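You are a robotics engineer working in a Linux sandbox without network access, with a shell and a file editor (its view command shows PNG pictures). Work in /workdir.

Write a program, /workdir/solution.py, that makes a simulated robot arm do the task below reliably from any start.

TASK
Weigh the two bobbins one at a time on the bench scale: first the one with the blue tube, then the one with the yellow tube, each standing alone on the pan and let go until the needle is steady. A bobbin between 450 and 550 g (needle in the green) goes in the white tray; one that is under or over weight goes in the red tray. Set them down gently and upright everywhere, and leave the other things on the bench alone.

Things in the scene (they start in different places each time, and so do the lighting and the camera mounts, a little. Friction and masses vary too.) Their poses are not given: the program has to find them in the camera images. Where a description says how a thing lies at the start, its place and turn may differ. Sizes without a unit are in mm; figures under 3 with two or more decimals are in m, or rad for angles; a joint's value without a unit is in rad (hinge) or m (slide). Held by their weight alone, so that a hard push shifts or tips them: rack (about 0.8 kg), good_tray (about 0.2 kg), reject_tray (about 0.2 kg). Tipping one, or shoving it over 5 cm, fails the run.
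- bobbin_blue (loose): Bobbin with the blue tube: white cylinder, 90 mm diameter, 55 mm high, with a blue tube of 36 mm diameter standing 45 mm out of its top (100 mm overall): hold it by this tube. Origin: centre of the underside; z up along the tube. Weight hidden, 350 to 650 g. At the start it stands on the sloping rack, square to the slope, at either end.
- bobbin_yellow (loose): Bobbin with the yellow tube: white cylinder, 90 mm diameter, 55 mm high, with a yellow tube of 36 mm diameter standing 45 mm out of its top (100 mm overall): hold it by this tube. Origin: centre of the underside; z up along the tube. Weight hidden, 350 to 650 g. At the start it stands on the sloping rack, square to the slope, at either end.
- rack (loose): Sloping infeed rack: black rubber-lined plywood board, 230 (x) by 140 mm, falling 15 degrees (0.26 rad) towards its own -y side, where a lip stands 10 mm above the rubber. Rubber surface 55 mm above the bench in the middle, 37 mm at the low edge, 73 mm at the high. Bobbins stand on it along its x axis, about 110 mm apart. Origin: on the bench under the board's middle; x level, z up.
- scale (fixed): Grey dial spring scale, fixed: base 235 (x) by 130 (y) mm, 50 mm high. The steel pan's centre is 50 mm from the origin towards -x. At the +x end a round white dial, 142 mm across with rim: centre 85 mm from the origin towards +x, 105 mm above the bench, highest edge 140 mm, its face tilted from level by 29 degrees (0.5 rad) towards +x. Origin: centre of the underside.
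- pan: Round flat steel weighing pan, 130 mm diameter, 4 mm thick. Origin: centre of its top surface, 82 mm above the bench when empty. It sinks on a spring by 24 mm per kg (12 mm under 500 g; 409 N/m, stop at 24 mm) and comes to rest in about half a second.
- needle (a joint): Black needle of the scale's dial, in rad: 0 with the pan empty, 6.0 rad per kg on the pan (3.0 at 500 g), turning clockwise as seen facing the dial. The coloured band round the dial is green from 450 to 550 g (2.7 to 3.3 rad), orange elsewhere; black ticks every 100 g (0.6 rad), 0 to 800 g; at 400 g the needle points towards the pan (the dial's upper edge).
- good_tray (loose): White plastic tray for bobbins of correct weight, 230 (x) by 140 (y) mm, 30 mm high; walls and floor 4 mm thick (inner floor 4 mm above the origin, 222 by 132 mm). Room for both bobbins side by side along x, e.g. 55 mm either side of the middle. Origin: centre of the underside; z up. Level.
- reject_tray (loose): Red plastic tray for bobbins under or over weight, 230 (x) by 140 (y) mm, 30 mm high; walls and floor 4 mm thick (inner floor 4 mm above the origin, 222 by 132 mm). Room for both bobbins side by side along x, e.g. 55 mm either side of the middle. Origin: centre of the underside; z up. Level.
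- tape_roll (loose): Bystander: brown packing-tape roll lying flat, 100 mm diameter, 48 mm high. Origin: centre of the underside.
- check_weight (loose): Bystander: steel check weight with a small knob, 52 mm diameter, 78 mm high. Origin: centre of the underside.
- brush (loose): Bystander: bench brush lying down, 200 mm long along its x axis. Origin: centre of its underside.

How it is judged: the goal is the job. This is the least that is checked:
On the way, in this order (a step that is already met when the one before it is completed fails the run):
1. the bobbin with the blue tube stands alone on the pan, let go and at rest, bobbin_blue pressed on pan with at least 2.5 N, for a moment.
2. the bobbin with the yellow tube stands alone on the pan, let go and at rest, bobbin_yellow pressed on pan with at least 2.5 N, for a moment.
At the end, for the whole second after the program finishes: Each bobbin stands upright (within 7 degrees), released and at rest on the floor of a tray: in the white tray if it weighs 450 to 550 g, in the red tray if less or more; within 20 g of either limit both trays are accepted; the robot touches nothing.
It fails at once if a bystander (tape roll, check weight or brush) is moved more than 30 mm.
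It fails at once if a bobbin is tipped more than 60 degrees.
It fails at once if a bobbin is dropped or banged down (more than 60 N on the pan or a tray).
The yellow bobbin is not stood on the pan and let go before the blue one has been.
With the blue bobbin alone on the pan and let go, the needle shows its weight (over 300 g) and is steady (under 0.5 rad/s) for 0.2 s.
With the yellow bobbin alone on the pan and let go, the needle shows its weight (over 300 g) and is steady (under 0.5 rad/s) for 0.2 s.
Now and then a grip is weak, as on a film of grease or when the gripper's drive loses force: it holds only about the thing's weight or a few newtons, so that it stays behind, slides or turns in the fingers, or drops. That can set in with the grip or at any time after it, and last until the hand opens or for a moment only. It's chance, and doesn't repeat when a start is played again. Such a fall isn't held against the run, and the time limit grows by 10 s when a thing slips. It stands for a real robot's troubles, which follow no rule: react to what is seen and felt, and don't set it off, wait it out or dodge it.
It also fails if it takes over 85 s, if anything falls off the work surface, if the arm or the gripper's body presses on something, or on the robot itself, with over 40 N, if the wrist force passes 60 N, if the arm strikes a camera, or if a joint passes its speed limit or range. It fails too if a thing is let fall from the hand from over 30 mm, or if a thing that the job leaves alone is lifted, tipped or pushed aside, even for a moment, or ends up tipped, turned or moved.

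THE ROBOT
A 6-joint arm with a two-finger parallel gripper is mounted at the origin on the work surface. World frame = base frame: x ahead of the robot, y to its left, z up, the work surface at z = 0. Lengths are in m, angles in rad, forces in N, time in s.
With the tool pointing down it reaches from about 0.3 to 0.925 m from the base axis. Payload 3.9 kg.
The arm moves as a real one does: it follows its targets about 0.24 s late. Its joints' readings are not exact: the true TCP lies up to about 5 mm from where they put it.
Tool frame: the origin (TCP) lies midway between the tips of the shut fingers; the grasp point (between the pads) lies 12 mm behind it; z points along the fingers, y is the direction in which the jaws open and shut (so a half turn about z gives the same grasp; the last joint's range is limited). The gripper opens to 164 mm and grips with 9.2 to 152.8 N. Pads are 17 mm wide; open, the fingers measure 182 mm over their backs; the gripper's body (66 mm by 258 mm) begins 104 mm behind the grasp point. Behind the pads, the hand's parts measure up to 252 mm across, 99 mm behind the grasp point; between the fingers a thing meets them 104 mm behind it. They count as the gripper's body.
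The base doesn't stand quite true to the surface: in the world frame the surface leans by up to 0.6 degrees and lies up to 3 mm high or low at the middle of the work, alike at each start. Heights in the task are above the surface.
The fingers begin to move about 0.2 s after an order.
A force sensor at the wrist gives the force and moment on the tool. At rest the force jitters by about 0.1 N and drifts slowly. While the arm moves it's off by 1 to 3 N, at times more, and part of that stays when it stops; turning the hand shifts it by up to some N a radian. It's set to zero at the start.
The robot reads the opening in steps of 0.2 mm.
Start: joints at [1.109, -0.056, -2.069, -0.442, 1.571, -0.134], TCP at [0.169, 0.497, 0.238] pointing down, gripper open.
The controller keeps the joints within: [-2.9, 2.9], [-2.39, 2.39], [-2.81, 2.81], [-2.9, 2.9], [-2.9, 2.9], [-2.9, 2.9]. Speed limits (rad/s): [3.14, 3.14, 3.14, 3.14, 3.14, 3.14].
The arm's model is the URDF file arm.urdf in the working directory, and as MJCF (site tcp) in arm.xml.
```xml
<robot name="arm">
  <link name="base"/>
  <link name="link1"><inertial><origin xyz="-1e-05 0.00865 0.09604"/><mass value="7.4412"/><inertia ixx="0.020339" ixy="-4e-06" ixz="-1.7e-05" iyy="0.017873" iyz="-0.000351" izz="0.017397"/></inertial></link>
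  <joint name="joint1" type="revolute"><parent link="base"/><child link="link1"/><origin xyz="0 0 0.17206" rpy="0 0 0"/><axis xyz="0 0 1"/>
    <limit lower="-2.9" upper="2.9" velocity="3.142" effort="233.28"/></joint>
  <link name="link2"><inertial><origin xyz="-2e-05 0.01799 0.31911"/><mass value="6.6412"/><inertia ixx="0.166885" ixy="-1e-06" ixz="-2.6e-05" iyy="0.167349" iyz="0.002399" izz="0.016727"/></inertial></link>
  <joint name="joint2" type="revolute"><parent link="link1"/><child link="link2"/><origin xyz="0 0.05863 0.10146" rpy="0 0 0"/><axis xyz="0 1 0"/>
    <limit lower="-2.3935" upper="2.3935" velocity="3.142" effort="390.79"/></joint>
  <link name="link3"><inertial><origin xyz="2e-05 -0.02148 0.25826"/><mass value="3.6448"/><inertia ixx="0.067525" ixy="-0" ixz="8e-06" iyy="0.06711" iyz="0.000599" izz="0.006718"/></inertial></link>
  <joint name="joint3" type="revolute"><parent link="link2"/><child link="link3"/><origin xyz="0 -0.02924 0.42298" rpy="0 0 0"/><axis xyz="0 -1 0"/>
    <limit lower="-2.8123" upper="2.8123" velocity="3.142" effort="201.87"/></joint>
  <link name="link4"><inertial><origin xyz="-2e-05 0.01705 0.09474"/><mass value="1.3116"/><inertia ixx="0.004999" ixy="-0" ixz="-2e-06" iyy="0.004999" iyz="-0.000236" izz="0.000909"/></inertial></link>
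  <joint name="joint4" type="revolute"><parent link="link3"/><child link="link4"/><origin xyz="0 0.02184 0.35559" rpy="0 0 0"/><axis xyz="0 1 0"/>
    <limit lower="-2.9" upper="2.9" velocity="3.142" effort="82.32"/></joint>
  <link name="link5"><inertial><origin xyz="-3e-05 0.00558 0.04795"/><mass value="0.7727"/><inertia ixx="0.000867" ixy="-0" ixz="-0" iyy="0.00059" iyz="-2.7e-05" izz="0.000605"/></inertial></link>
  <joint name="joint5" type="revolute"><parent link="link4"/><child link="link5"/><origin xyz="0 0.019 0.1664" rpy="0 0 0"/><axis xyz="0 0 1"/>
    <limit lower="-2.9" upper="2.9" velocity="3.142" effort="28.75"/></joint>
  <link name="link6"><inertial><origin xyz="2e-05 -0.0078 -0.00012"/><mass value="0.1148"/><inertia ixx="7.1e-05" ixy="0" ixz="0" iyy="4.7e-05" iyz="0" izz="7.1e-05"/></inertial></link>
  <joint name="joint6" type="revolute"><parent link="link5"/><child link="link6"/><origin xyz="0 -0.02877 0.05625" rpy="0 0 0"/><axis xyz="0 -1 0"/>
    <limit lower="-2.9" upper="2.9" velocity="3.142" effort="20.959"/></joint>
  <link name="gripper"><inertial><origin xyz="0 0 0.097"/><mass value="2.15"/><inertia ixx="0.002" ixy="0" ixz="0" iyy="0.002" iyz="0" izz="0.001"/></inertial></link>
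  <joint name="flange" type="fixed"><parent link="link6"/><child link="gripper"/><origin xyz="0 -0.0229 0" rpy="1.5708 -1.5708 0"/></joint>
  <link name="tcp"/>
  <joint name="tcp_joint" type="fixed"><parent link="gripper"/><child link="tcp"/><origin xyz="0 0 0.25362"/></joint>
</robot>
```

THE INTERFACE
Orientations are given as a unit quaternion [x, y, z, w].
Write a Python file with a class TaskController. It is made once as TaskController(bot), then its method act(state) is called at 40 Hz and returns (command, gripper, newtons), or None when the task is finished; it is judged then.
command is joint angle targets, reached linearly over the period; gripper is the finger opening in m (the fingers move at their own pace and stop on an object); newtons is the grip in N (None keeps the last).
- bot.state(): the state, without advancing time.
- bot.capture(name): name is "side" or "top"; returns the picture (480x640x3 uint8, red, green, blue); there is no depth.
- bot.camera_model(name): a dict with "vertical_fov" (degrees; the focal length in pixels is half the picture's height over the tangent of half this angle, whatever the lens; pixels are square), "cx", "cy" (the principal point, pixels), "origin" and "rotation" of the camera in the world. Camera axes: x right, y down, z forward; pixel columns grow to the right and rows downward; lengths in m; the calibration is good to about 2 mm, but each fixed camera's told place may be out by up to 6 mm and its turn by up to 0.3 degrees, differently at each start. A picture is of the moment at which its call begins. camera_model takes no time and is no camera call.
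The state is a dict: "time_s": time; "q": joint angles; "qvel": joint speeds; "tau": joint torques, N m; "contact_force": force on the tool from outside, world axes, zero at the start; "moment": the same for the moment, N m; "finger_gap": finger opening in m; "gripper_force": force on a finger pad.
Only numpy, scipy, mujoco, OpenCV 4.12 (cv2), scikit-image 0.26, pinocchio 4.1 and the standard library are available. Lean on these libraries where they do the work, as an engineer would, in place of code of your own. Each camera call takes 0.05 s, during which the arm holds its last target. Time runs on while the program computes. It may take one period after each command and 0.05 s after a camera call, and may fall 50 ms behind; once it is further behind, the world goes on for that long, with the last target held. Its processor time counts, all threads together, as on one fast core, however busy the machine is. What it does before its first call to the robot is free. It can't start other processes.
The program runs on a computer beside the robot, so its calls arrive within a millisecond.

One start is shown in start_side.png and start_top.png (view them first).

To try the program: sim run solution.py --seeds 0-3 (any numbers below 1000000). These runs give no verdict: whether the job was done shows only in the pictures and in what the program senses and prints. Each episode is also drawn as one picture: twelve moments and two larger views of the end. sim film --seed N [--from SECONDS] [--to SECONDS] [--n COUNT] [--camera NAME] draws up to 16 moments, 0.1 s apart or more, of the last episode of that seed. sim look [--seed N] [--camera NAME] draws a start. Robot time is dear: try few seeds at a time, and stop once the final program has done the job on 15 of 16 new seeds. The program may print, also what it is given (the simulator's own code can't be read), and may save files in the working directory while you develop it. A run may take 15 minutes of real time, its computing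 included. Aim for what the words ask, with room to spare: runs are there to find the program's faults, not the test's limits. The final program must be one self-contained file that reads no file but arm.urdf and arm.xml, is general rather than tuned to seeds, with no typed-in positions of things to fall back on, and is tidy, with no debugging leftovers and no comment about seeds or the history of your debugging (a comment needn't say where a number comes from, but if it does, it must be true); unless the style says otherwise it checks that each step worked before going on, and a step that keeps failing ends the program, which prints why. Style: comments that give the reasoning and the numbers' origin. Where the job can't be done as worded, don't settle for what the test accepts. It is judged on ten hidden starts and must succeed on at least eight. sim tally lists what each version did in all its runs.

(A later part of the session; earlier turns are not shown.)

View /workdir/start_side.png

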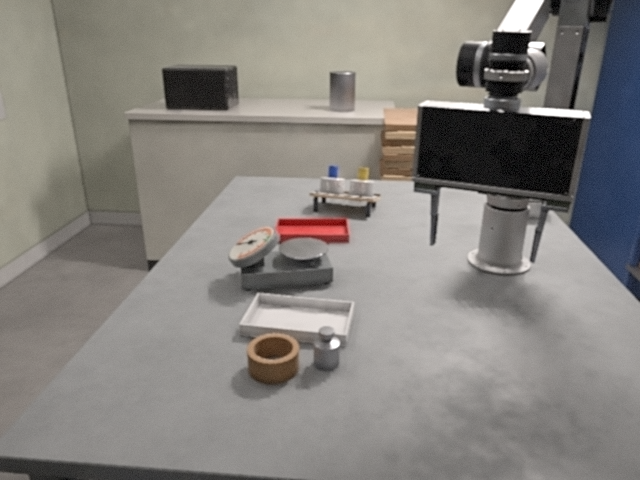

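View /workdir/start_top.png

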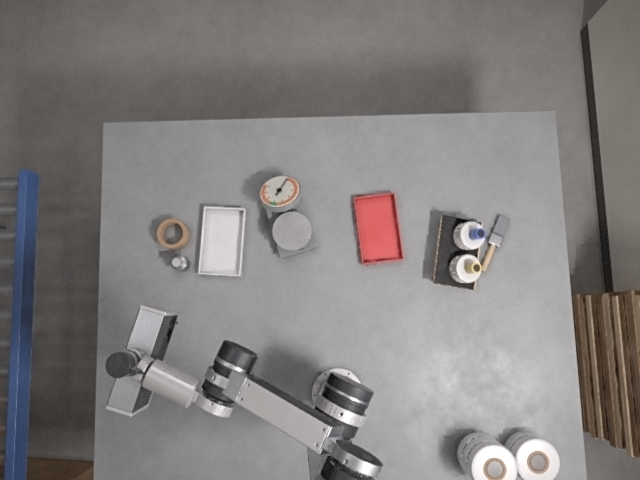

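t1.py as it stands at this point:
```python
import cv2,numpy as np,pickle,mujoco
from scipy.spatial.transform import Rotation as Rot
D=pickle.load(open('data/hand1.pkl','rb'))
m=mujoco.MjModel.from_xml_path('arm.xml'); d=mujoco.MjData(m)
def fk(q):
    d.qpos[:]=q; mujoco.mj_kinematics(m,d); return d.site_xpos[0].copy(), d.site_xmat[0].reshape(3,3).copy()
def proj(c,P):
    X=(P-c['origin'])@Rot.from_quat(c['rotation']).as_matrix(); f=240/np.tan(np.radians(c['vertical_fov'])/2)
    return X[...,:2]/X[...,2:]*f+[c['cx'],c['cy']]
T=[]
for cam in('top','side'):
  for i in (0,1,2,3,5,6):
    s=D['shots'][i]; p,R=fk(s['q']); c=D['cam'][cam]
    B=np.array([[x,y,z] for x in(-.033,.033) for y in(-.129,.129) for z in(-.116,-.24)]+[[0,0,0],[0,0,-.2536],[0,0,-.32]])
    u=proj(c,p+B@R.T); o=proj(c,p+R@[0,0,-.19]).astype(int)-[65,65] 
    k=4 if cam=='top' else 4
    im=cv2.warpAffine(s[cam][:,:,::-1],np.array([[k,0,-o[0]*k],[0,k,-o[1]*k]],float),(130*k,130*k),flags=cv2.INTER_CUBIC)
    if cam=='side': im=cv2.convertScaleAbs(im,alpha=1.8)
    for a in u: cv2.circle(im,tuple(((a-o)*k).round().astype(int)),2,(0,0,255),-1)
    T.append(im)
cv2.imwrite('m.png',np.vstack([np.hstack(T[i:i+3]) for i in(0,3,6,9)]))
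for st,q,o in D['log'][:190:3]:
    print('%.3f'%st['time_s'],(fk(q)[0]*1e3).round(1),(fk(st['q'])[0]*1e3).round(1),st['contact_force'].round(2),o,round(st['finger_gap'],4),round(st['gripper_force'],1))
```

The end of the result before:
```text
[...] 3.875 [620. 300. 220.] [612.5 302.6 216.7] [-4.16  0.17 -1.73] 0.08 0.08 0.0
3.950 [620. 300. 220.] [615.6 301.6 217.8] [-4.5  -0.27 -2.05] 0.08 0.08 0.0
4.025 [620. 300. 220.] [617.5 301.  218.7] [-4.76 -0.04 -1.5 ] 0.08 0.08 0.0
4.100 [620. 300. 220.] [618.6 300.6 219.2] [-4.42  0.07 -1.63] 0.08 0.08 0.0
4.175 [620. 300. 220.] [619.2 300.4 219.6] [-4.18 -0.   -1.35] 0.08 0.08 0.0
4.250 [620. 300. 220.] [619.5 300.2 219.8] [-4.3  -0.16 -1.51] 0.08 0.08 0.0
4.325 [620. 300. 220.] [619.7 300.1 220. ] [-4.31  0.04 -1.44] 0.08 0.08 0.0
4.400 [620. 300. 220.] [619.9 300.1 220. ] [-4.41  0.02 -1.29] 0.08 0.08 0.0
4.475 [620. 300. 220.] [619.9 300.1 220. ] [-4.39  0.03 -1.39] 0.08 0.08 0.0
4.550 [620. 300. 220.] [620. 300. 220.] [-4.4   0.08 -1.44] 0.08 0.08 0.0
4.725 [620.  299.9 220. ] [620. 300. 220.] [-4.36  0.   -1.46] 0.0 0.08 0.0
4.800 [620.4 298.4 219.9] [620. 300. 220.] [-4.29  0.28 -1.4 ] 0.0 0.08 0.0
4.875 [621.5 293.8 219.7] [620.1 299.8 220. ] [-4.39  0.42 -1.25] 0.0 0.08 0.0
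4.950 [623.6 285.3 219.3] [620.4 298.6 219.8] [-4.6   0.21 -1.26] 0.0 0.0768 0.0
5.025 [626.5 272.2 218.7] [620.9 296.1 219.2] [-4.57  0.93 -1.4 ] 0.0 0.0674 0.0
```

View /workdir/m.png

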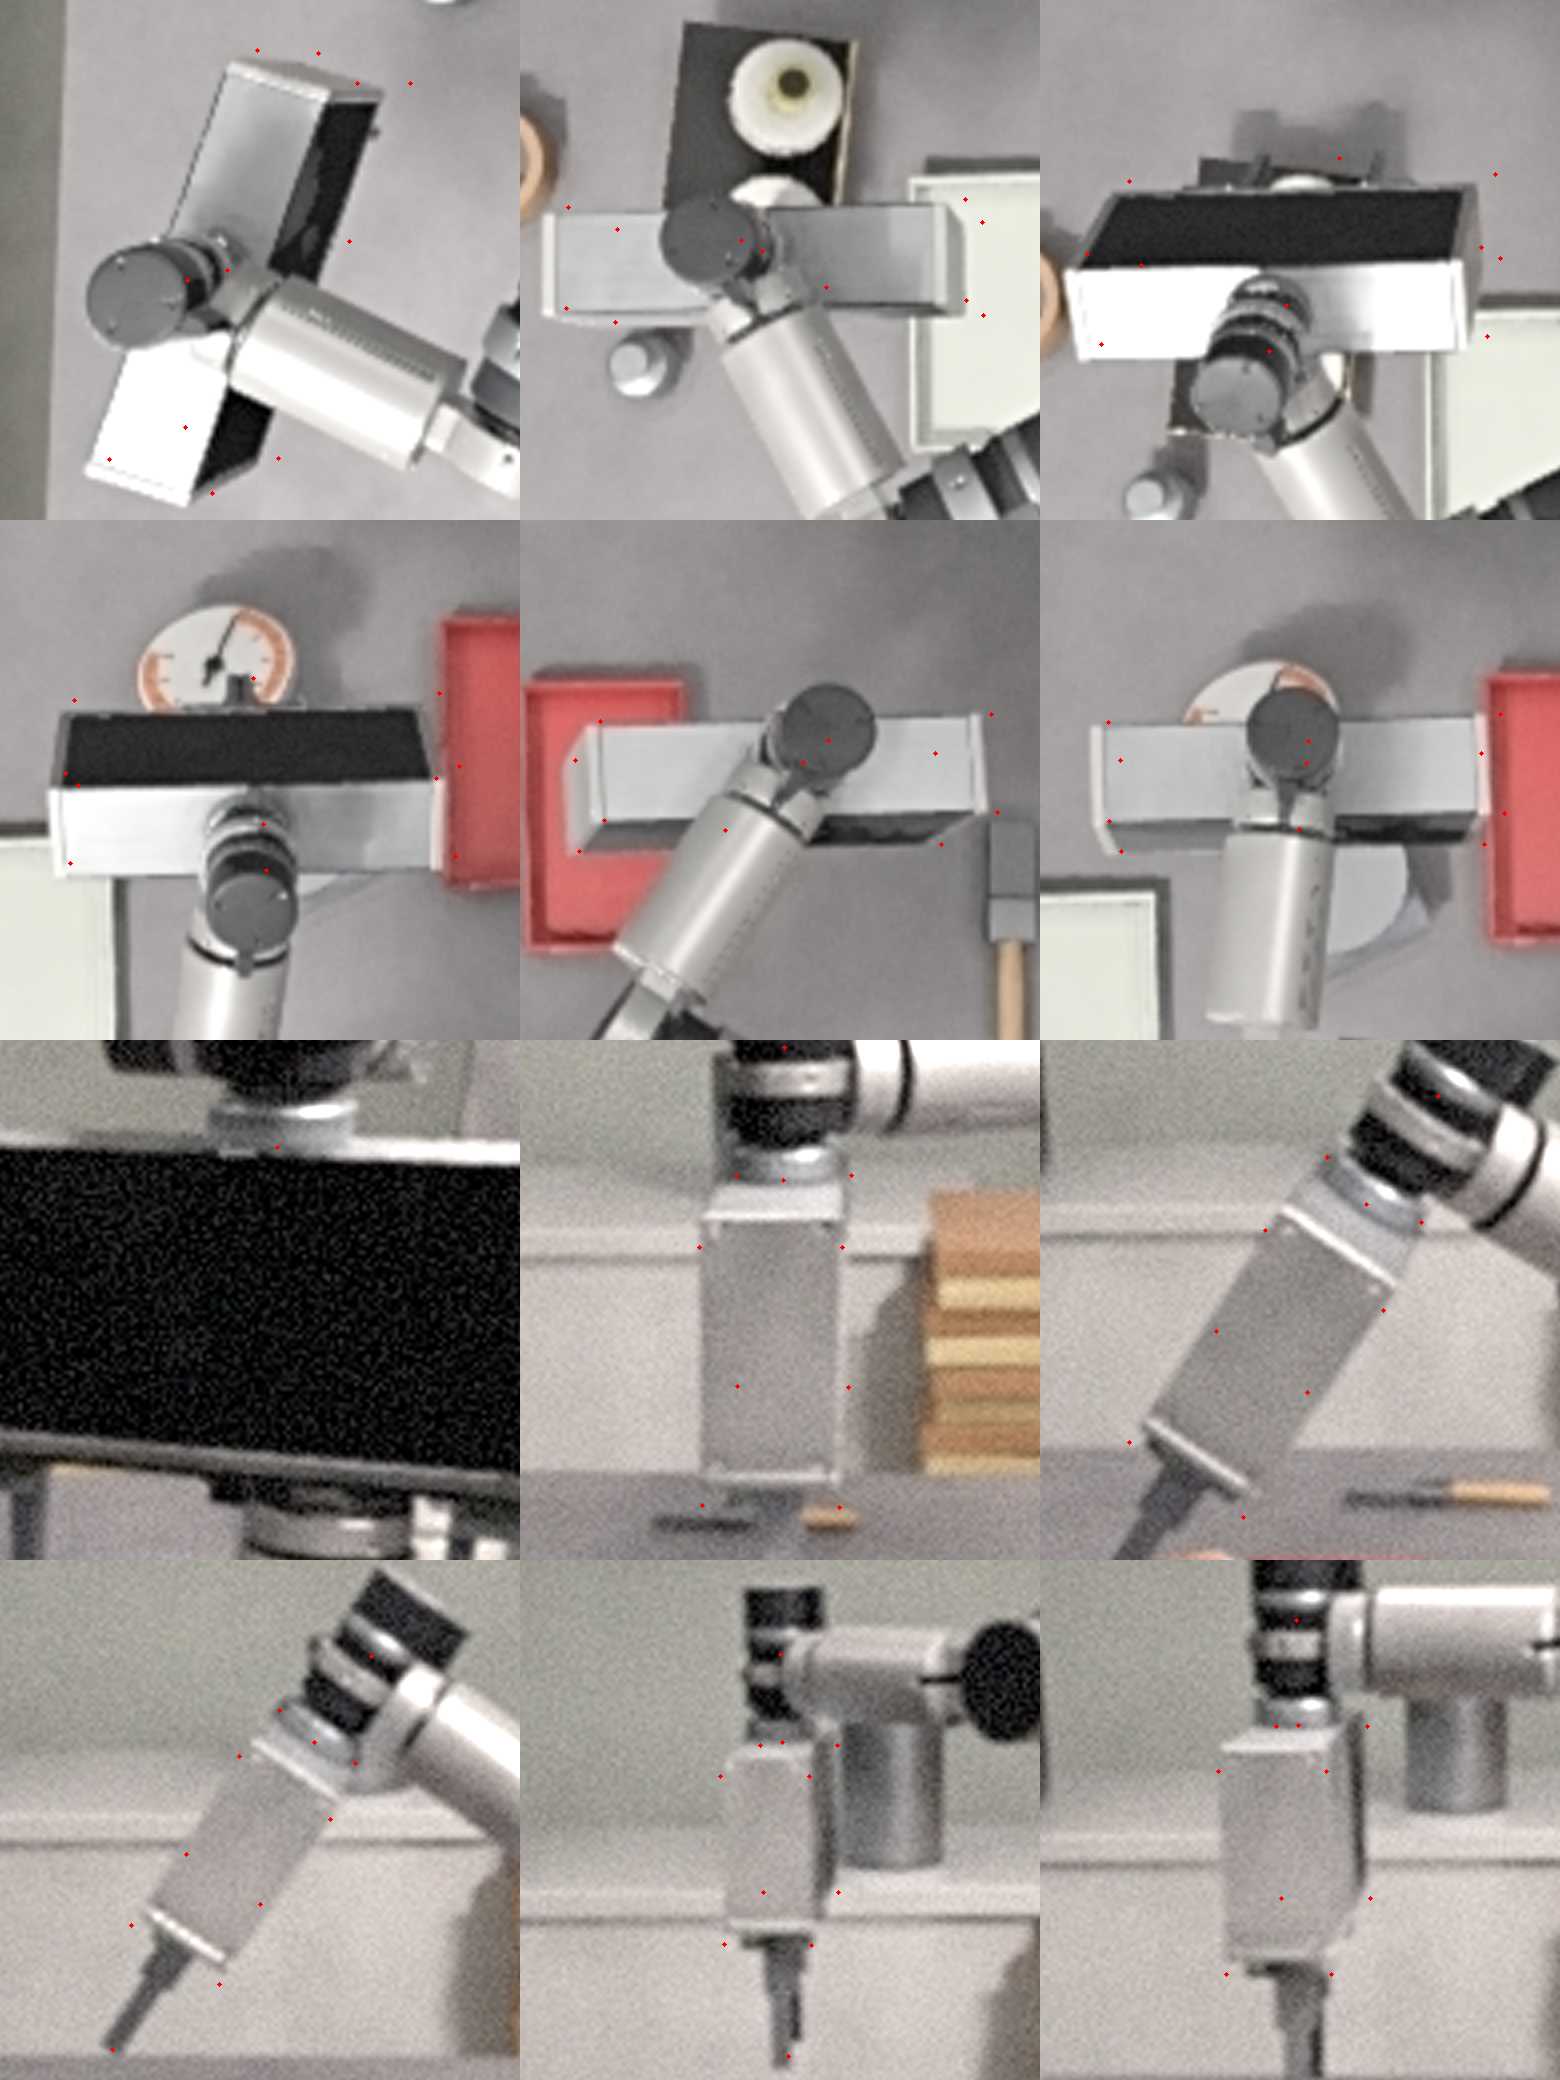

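```bash
cd /workdir; cat > vis.py <<'E'
import cv2
import mujoco
import numpy as np
from scipy.ndimage import map_coordinates
from scipy.optimize import minimize
from scipy.spatial.transform import Rotation

cv2.setNumThreads(1)

UP = np.array([0.0, 0.0, 1.0])

# ---- Sizes from the task description (m, rad) ----
BODY_R, BODY_H, TUBE_R, BOBBIN_H = 0.045, 0.055, 0.018, 0.100
BOARD_X, BOARD_Y, BOARD_Z, SLOPE = 0.115, 0.070, 0.055, 0.26
TRAY_X, TRAY_Y, TRAY_H, TRAY_WALL = 0.115, 0.070, 0.030, 0.004
PAN_CENTRE, PAN_R, PAN_SINK = np.array([-0.050, 0.0, 0.082]), 0.065, 0.024  # sink per kg
DIAL_CENTRE, DIAL_R, DIAL_TILT = np.array([0.085, 0.0, 0.105]), 0.071, 0.5
RAD_PER_KG, KG_AT_TOP, GOOD_KG = 6.0, 0.4, (0.45, 0.55)
HAND_X, HAND_Y = 0.033, 0.129

# ---- Sizes measured in the cameras' pictures (m) ----
BAND_R = 0.057
BORE_R = 0.013
HAND_TOP = 0.250
CAP_TOP, CAP_R = 0.372, 0.028


class Failure(Exception):
    """A step that cannot be made to work."""


def rot(axis, angle):
    return Rotation.from_euler(axis, angle).as_matrix()


def unit(v):
    return v / np.linalg.norm(v)


def place(points, pose):
    """Points of a thing in the world, for its pose (x, y, yaw) on the bench."""
    c, s = np.cos(pose[2]), np.sin(pose[2])
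    return points @ np.array([[c, s, 0], [-s, c, 0], [0, 0, 1]]) + [pose[0], pose[1], 0]


_TURN = np.linspace(0, 2 * np.pi, 32, endpoint=False)


def circle(radius, z=0.0):
    return np.c_[radius * np.cos(_TURN), radius * np.sin(_TURN), np.full_like(_TURN, z)]


def rectangle(x, y, z=0.0):
    return np.array([[x, y, z], [-x, y, z], [-x, -y, z], [x, -y, z]])


def on_dial(kg, radius):
    """Point of the dial's face, in the scale's frame, at a reading and a radius."""
    angle, radius = np.broadcast_arrays(RAD_PER_KG * (np.asarray(kg) - KG_AT_TOP), radius)
    top = np.array([-np.cos(DIAL_TILT), 0, np.sin(DIAL_TILT)])
    right = np.array([0, 1.0, 0])
    return DIAL_CENTRE + radius[..., None] * (np.cos(angle)[..., None] * top + np.sin(angle)[..., None] * right)


def along(polygon, count):
    """Evenly spaced points round a closed polygon."""
    closed = np.vstack([polygon, polygon[:1]])
    arc = np.r_[0, np.cumsum(np.linalg.norm(np.diff(closed, axis=0), axis=1))]
    at = (np.arange(count) + 0.5) * arc[-1] / count
    return np.stack([np.interp(at, arc, column) for column in closed.T], axis=1)


def sample(image, uv):
    return map_coordinates(image, [uv[..., 1], uv[..., 0]], order=1, mode="nearest")


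def maximise(score, start, steps):
    """Local maximum of score near start; steps gives the scale of each parameter."""
    start, steps = np.asarray(start, float), np.asarray(steps, float)
    simplex = np.vstack([np.zeros(len(steps)), np.eye(len(steps))])
    best = minimize(lambda u: -score(start + u * steps), simplex[0], method="Nelder-Mead",
                    options=dict(initial_simplex=simplex, xatol=0.05, fatol=1e-3))
    return start + best.x * steps, -best.fun


def best_shift(score, start, reach, step):
    """Grid search over the first two parameters."""
    offsets = np.arange(-reach, reach + step / 2, step)
    rest = np.zeros(len(start) - 2)
    return max((start + np.r_[a, b, rest] for a in offsets for b in offsets), key=score)


class Camera:
    def __init__(self, model):
        self.origin = np.array(model["origin"], float)
        self.axes = Rotation.from_quat(model["rotation"]).as_matrix()
        self.focal = 240 / np.tan(np.radians(model["vertical_fov"]) / 2)
        self.centre = np.array([model["cx"], model["cy"]])

    def project(self, points):
        local = (points - self.origin) @ self.axes
        return self.centre + self.focal * local[..., :2] / local[..., 2:]

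    def ray(self, uv):
        return unit(self.axes @ np.r_[(uv - self.centre) / self.focal, 1])

    def at_height(self, uv, z):
        ray = self.ray(uv)
        return self.origin + ray * (z - self.origin[2]) / ray[2]


class Picture:
    """One picture as brightness and colour channels, with the measures the fits use."""

    CELL = 0.004
    PLAN_X, PLAN_Y = np.arange(0.15, 1.0, CELL), np.arange(-0.85, 0.85, CELL)

    def __init__(self, camera, rgb):
        self.camera = camera
        lab = cv2.cvtColor(rgb, cv2.COLOR_RGB2Lab).astype(np.float32)
        self.light = lab[..., 0].copy()
        self.red = lab[..., 1] - np.median(lab[::8, ::8, 1])
        self.yellow = lab[..., 2] - np.median(lab[::8, ::8, 2])

    def at(self, channel, points):
        return sample(channel, self.camera.project(points))

    def steps(self, channel, points, count=64):
        """Inside minus outside, round the silhouette of a convex set of points."""
        hull = cv2.convexHull(self.camera.project(points).astype(np.float32))[:, 0]
        uv = along(hull, count)
        tangent = np.roll(uv, -1, 0) - np.roll(uv, 1, 0)
        out = tangent[:, ::-1] * [1, -1] / np.linalg.norm(tangent, axis=1, keepdims=True)
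        inside, outside = sample(channel, np.stack([uv - 0.8 * out, uv + 0.8 * out]))
        return inside - outside

    def edge(self, channel, points, contrast, count=64):
        return np.mean(np.arctan(self.steps(channel, points, count) / contrast)) * 2 / np.pi

    def search(self, patterns, z, period, avoid=()):
        """Coarse pose of a pattern of weighted points, by correlation with a plan view."""
        x, y = np.meshgrid(self.PLAN_X, self.PLAN_Y)
        uv = self.camera.project(np.dstack([x, y, np.full_like(x, z)])).astype(np.float32)
        plans = [cv2.remap(channel, uv, None, cv2.INTER_LINEAR) for channel, _, _ in patterns]
        free = np.hypot(x, y) > 0.3
        for other in avoid:
            free &= np.hypot(x - other[0], y - other[1]) > 2 * TRAY_Y - 0.02
        half, best = 38, (-np.inf, None)
        for yaw in np.arange(-period / 2, period / 2, period / 40):
            total = 0
            for plan, (_, points, weights) in zip(plans, patterns):
                cells = np.round(place(points, (0, 0, yaw))[:, :2] / self.CELL).astype(int) + half
                kernel = np.zeros((2 * half + 1,) * 2, np.float32)
                np.add.at(kernel, (cells[:, 1], cells[:, 0]), weights)
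                total = total + cv2.filter2D(plan, -1, kernel)
            i = np.argmax(np.where(free, total, -np.inf))
            if total.flat[i] > best[0]:
                best = total.flat[i], np.array([x.flat[i], y.flat[i], yaw])
        return best[1]


POSE_STEPS = (0.003, 0.003, 0.03)


def find_red_tray(pic):
    mask = (pic.red > 22).astype(np.uint8)
    mask = cv2.morphologyEx(mask, cv2.MORPH_OPEN, np.ones((7, 7), np.uint8))
    outlines = cv2.findContours(mask, cv2.RETR_EXTERNAL, cv2.CHAIN_APPROX_SIMPLE)[0]
    if not outlines:
        raise Failure("the red tray is not to be seen")
    corners = [pic.camera.at_height(uv, TRAY_H)[:2] for uv in max(outlines, key=cv2.contourArea)[:, 0]]
    centre, size, degrees = cv2.minAreaRect(np.float32(corners))
    start = [*centre, np.radians(degrees + 90 * (size[0] < size[1]))]
    box = np.vstack([rectangle(TRAY_X, TRAY_Y, z) for z in (0, TRAY_H)])
    return maximise(lambda pose: pic.edge(pic.red, place(box, pose), 10), start, POSE_STEPS)


def find_white_tray(pic, avoid):
    ridge = cv2.morphologyEx(pic.light, cv2.MORPH_TOPHAT, np.ones((5, 5), np.uint8))
    ridge = cv2.GaussianBlur(np.minimum(ridge, 30), (0, 0), 1)
    rim = along(rectangle(TRAY_X - TRAY_WALL / 2, TRAY_Y - TRAY_WALL / 2), 120)
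    floor = along(rectangle(TRAY_X / 2, TRAY_Y / 2), 120)
    start = pic.search([(ridge, np.vstack([rim, floor]), np.repeat([1.0, -1.0], 120))], TRAY_H, np.pi, avoid)
    outer = rectangle(TRAY_X + 0.001, TRAY_Y + 0.001, TRAY_H)
    inner = rectangle(TRAY_X - TRAY_WALL - 0.001, TRAY_Y - TRAY_WALL - 0.001, TRAY_H)
    return maximise(lambda pose: (pic.edge(pic.light, place(outer, pose), 25)
                                  - pic.edge(pic.light, place(inner, pose), 25)) / 2, start, POSE_STEPS)


def find_scale(pic, avoid):
    kg = np.arange(0.005, 0.8, 0.01)
    green = (kg > GOOD_KG[0]) & (kg < GOOD_KG[1])
    band, face = on_dial(kg, BAND_R), on_dial(kg, BAND_R / 2)
    colour = np.clip(pic.red, -12, 12)
    weights = np.where(green, -3.0, 1.0)
    start = pic.search([(colour, np.vstack([band, face]) - DIAL_CENTRE, np.r_[weights, -np.ones(len(kg))]),
                        (pic.light / 30, face - DIAL_CENTRE, np.ones(len(kg)))],
                       DIAL_CENTRE[2], 2 * np.pi, avoid)
    rim = on_dial(_TURN / RAD_PER_KG, DIAL_R) - DIAL_CENTRE * [1, 1, 0]
    pan = circle(PAN_R) + PAN_CENTRE - DIAL_CENTRE * [1, 1, 0]
    band = band - DIAL_CENTRE * [1, 1, 0]

    def score(pose):
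        return (np.mean(weights * pic.at(pic.red, place(band, pose))) / 30
                + pic.edge(pic.light, place(rim, pose), 30)
                + np.mean(np.arctan(np.abs(pic.steps(pic.light, place(pan, pose))) / 15)))

    start, _ = maximise(score, start, POSE_STEPS)
    start = max((start + [0, 0, turn] for turn in np.arange(-0.2, 0.2, 0.015)), key=score)
    pose, quality = maximise(score, start, POSE_STEPS)
    return np.r_[place(-DIAL_CENTRE, pose)[:2], pose[2]], quality


def read_dial(pic, scale):
    kg = np.arange(-0.1, 0.9, 0.002)[:, None]
    dark = cv2.morphologyEx(pic.light, cv2.MORPH_BLACKHAT, np.ones((5, 5), np.uint8))
    spokes = pic.at(dark, place(on_dial(kg, np.linspace(0.018, 0.046, 12)), scale))
    profile = np.sqrt(spokes).mean(axis=1) ** 2
    peak = np.argmax(profile)
    near = np.abs(kg[:, 0] - kg[peak]) < 0.05
    weight = np.maximum(profile - profile[peak] / 2, 0) * near
    return float(weight @ kg[:, 0] / weight.sum()), profile[peak], profile[~near].max()


def tube_colour(pic, name):
    return -pic.yellow if name == "blue" else pic.yellow - 1.5 * np.maximum(pic.red, 0)


def find_tube(pic, name, region):
    """Pixel at the middle of the tube's coloured patch inside the region's outline."""
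    inside = np.zeros(pic.light.shape, np.uint8)
    cv2.fillConvexPoly(inside, cv2.convexHull(pic.camera.project(region).astype(np.int32)), 1)
    colour = cv2.GaussianBlur(tube_colour(pic, name), (0, 0), 2) * inside
    _, peak, _, (u, v) = cv2.minMaxLoc(colour)
    labels = cv2.connectedComponents((colour > peak / 2).astype(np.uint8))[1]
    rows, columns = np.nonzero(labels == labels[v, u])
    return np.array([columns.mean(), rows.mean()]), peak


BODY = np.vstack([circle(BODY_R, 0), circle(BODY_R, BODY_H)])
TUBE = np.vstack([circle(TUBE_R, BODY_H), circle(TUBE_R, BOBBIN_H)])
BORE = circle(BORE_R, BOBBIN_H)
WORK_AREA = rectangle(0.35, 0.75, 0.1) + [0.6, 0, 0]


def bobbin_score(pic, name, foot, axes):
    bore = BORE if name == "yellow" else circle(0.016, BOBBIN_H)
    return (pic.edge(pic.light, BODY @ axes.T + foot, 50)
            - 0.5 * pic.edge(pic.light, bore @ axes.T + foot, 50, 24)
            + 0.5 * pic.edge(tube_colour(pic, name), TUBE @ axes.T + foot, 10, 24))


def find_rack(pic, tubes):
    board = rectangle(BOARD_X, BOARD_Y - 0.003) @ rot("x", SLOPE).T + BOARD_Z * UP
    score = lambda pose: -pic.edge(pic.light, place(board, pose), 30)
    line, fits = tubes[1] - tubes[0], []
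    for yaw in np.arctan2(line[1], line[0]) + np.array([0, np.pi]):
        middle = np.mean(tubes, axis=0) + rot("z", yaw) @ [0, 0.04, 0]
        fits.append(maximise(score, best_shift(score, np.r_[middle[:2], yaw], 0.016, 0.004), POSE_STEPS))
    return max(fits, key=lambda fit: fit[1])


def fit_bobbin(pic, name, uv, point, axes):
    """Foot of a bobbin that stands square on the plane through point with the given axes."""
    normal, ray = axes[:, 2], pic.camera.ray(uv)
    level = (BODY_H + BOBBIN_H) / 2
    tube = pic.camera.origin + ray * ((point - pic.camera.origin) @ normal + level) / (ray @ normal)
    foot = tube - level * normal
    score = lambda u: bobbin_score(pic, name, foot + axes[:, :2] @ u, axes)
    shift, quality = maximise(score, best_shift(score, np.zeros(2), 0.006, 0.003), (0.002, 0.002))
    return foot + axes[:, :2] @ shift, quality


def find_hand(pic, tcp, axes, start, reach):
    top = rectangle(HAND_X, HAND_Y, -HAND_TOP) @ axes.T + tcp
    cap = circle(CAP_R, -CAP_TOP) @ axes.T + tcp

    def score(shift):
        shift = np.r_[shift, 0]
        return (np.mean(np.arctan(np.abs(pic.steps(pic.light, top + shift, 120)) / 30)) * 2 / np.pi
                - 0.5 * pic.edge(pic.light, cap + shift, 30, 32))
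    return maximise(score, best_shift(score, start, reach, 0.0025), (0.002, 0.002))
E
cat > t2.py <<'E'
from vis import *
import pickle,time,sys
T=[]
def draw(im,cam,P,o,k,col=(0,255,0)):
    h=cv2.convexHull(((cam.project(P)-o)*k*16).astype(np.int32)); cv2.polylines(im,[h],True,col,1,cv2.LINE_AA,4)
for i in range(12):
    d=pickle.load(open(f'data/s{i}.pkl','rb')); cam=Camera(d['top'][1]); t=time.process_time()
    pic=Picture(cam,d['top'][0][0])
    red,q1=find_red_tray(pic)
    tb={n:find_tube(pic,n,WORK_AREA) for n in('blue','yellow')}
    rack,q2=find_rack(pic,[cam.at_height(v[0],.13) for v in tb.values()])
    A=rot('z',rack[2])@rot('x',SLOPE); p0=np.r_[rack[:2],BOARD_Z]
    B={n:fit_bobbin(pic,n,tb[n][0],p0,A) for n in tb}
    sc,q3=find_scale(pic,[red,rack]); wh,q4=find_white_tray(pic,[red,rack,sc])
    print(i,'t%.2f'%(time.process_time()-t),np.round([q1,q2,q3,q4],2),[round(v[1]) for v in tb.values()],[(((b[0]-p0)@A*1e3).round(1)[:2].tolist(),round(float(b[1]),2)) for b in B.values()],np.round(read_dial(pic,sc),3),sc.round(2),rack.round(2))
    o=np.array([170,160]);k=2.8
    im=cv2.warpAffine(d['top'][0][0][:,:,::-1],np.array([[k,0,-o[0]*k],[0,k,-o[1]*k]],float),(950,450),flags=cv2.INTER_CUBIC)
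    for p in(red,wh): draw(im,cam,place(rectangle(TRAY_X,TRAY_Y,TRAY_H),p),o,k)
    draw(im,cam,place(circle(PAN_R)+PAN_CENTRE,sc),o,k); draw(im,cam,place(on_dial(np.linspace(0,1.05,40),DIAL_R),sc),o,k)
    draw(im,cam,rectangle(BOARD_X,BOARD_Y)@A.T+p0,o,k)
    for b in B.values(): draw(im,cam,BODY@A.T+b[0],o,k,(0,0,255)); draw(im,cam,BORE@A.T+b[0],o,k,(0,0,255))
    T.append(im)
cv2.imwrite('m.png',np.vstack([np.hstack(T[i:i+2]) for i in(0,2,4)]));cv2.imwrite('m2.png',np.vstack([np.hstack(T[i:i+2]) for i in(6,8,10)]))
D=pickle.load(open('data/hand1.pkl','rb'));cam=Camera(D['cam']['top'])
m=mujoco.MjModel.from_xml_path('arm.xml'); d=mujoco.MjData(m)
def fk(q):
    d.qpos[:]=q; mujoco.mj_kinematics(m,d); return d.site_xpos[0].copy(), d.site_xmat[0].reshape(3,3).copy()
for s in D['shots']:
    pic=Picture(cam,s['top']); p,R=fk(s['q']); t=time.process_time()
    sh,q=find_hand(pic,p,R,np.zeros(2),.025)
    top=lambda u:rectangle(u[2],u[3],-HAND_TOP)@R.T+p+np.r_[u[:2],0]
    a=maximise(lambda u:np.mean(np.arctan(np.abs(pic.steps(pic.light,top(u),120))/30)),np.r_[sh,HAND_X,HAND_Y],[.001]*4)
    b=maximise(lambda u:-pic.edge(pic.light,circle(u[2],-CAP_TOP)@R.T+p+np.r_[u[:2],0],30),np.r_[sh,CAP_R],[.002]*3)
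    print(p.round(2),(sh*1e3).round(1),round(q,2),(a[0]*1e3).round(1),(b[0]*1e3).round(1),round(b[1],2),time.process_time()-t)
E
python t2.py
```

View /workdir/m.png

View /workdir/m2.png

```text
0 t2.79 [0.5  0.52 1.98 0.49] [13, 20] [([-53.8, -20.2], 1.05), ([54.6, -20.8], 1.1)] [-2.0000e-03  7.8059e+01  1.1979e+01] [ 0.48 -0.19 -0.03] [0.5  0.01 0.02]
1 t2.24 [0.47 0.53 1.58 0.59] [17, 19] [([57.6, -19.6], 1.09), ([-58.2, -17.5], 1.18)] [7.0000e-03 6.5635e+01 1.1983e+01] [ 0.59 -0.11 -0.32] [0.52 0.11 6.01]
2 t2.17 [0.53 0.56 1.92 0.52] [13, 20] [([-58.7, -18.2], 1.15), ([55.0, -18.1], 1.21)] [1.5000e-02 7.5199e+01 1.9093e+01] [ 0.58 -0.    0.46] [ 0.54  0.38 -0.11]
3 t2.03 [0.55 0.48 1.83 0.57] [21, 25] [([-58.7, -18.6], 1.15), ([55.6, -18.8], 1.15)] [-3.5000e-02  6.9726e+01  1.3288e+01] [ 0.45  0.31 -0.11] [0.58 0.14 0.3 ]
4 t2.18 [0.51 0.48 1.56 0.54] [12, 17] [([55.4, -18.1], 1.01), ([-59.3, -18.0], 1.17)] [2.3000e-02 6.7544e+01 1.6159e+01] [ 0.61 -0.03  0.11] [0.45 0.39 0.42]
5 t2.17 [0.46 0.42 1.54 0.5 ] [14, 17] [([51.9, -22.1], 0.89), ([-54.8, -21.4], 0.99)] [1.9000e-02 5.8250e+01 1.5197e+01] [0.55 0.11 0.33] [ 0.62 -0.13  5.87]
6 t1.73 [0.53 0.45 1.62 0.52] [27, 29] [([-55.7, -18.1], 1.06), ([57.4, -18.8], 1.15)] [1.7000e-02 7.0592e+01 1.2673e+01] [ 0.6   0.09 -0.31] [ 0.43 -0.32 -0.17]
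7 t2.36 [0.53 0.52 2.08 0.49] [17, 23] [([-55.1, -18.7], 1.11), ([55.7, -18.6], 1.08)] [-1.4000e-02  6.6254e+01  8.7260e+00] [0.42 0.22 0.12] [ 0.6  -0.06 -0.26]
8 t2.01 [0.52 0.46 1.74 0.59] [15, 21] [([-55.2, -19.4], 0.99), ([54.8, -20.9], 1.11)] [2.1000e-02 5.9709e+01 1.8323e+01] [0.57 0.11 0.2 ] [ 0.5  -0.16 -0.07]
9 t2.07 [0.48 0.49 1.92 0.56] [15, 18] [([-57.7, -17.7], 1.14), ([59.3, -17.4], 1.18)] [8.0000e-03 6.9723e+01 1.2643e+01] [0.56 0.03 0.15] [0.53 0.22 0.05]
10 t1.74 [0.46 0.46 1.76 0.48] [14, 14] [([54.5, -18.7], 1.05), ([-58.3, -18.3], 1.05)] [2.0000e-02 6.6182e+01 1.6346e+01] [ 0.5  -0.18  0.13] [0.46 0.19 6.16]
11 t2.21 [0.52 0.45 1.73 0.55] [20, 20] [([-55.0, -19.6], 1.06), ([54.6, -21.2], 1.15)] [1.2000e-02 7.4994e+01 1.6976e+01] [ 0.49  0.41 -0.15] [ 0.55 -0.01 -0.23]
[0.17 0.5  0.24] [-5.  10.7] 0.63 [ -6.3  12.3  31.6 129.4] [-4.1  6.6 29.5] 0.53 0.19887836199999853
[0.42 0.3  0.2 ] [-0.9 11.9] 0.59 [ -1.4  12.4  32.4 129.2] [-2.3 13.  26.3] 0.31 0.2267895099999997
[0.62 0.3  0.22] [-4.1 22.1] 0.73 [ -4.9  19.9  32.3 127.3] [-1.1 25.  28. ] 0.25 0.25831716400000104
[0.62 0.   0.22] [-3.4 10.8] 0.7 [ -4.5  10.7  31.7 129.2] [ 4.7 11.3 31.6] 0.47 0.20996571999999958
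[ 0.62 -0.3   0.22] [-5.5 10.2] 0.68 [ -5.5  10.3  32.8 129.4] [-3.6  9.6 25.6] 0.34 0.1779531270000021
[ 0.55 -0.3   0.2 ] [-3.7 11.1] 0.72 [ -3.1  10.4  31.  129.2] [-5.2 12.7 28.9] 0.53 0.23679503999999696
[ 0.55 -0.    0.2 ] [-4.  10.8] 0.72 [ -3.5  10.   30.7 129.7] [-3.2 10.4 27.1] 0.52 0.18853205899999992
```

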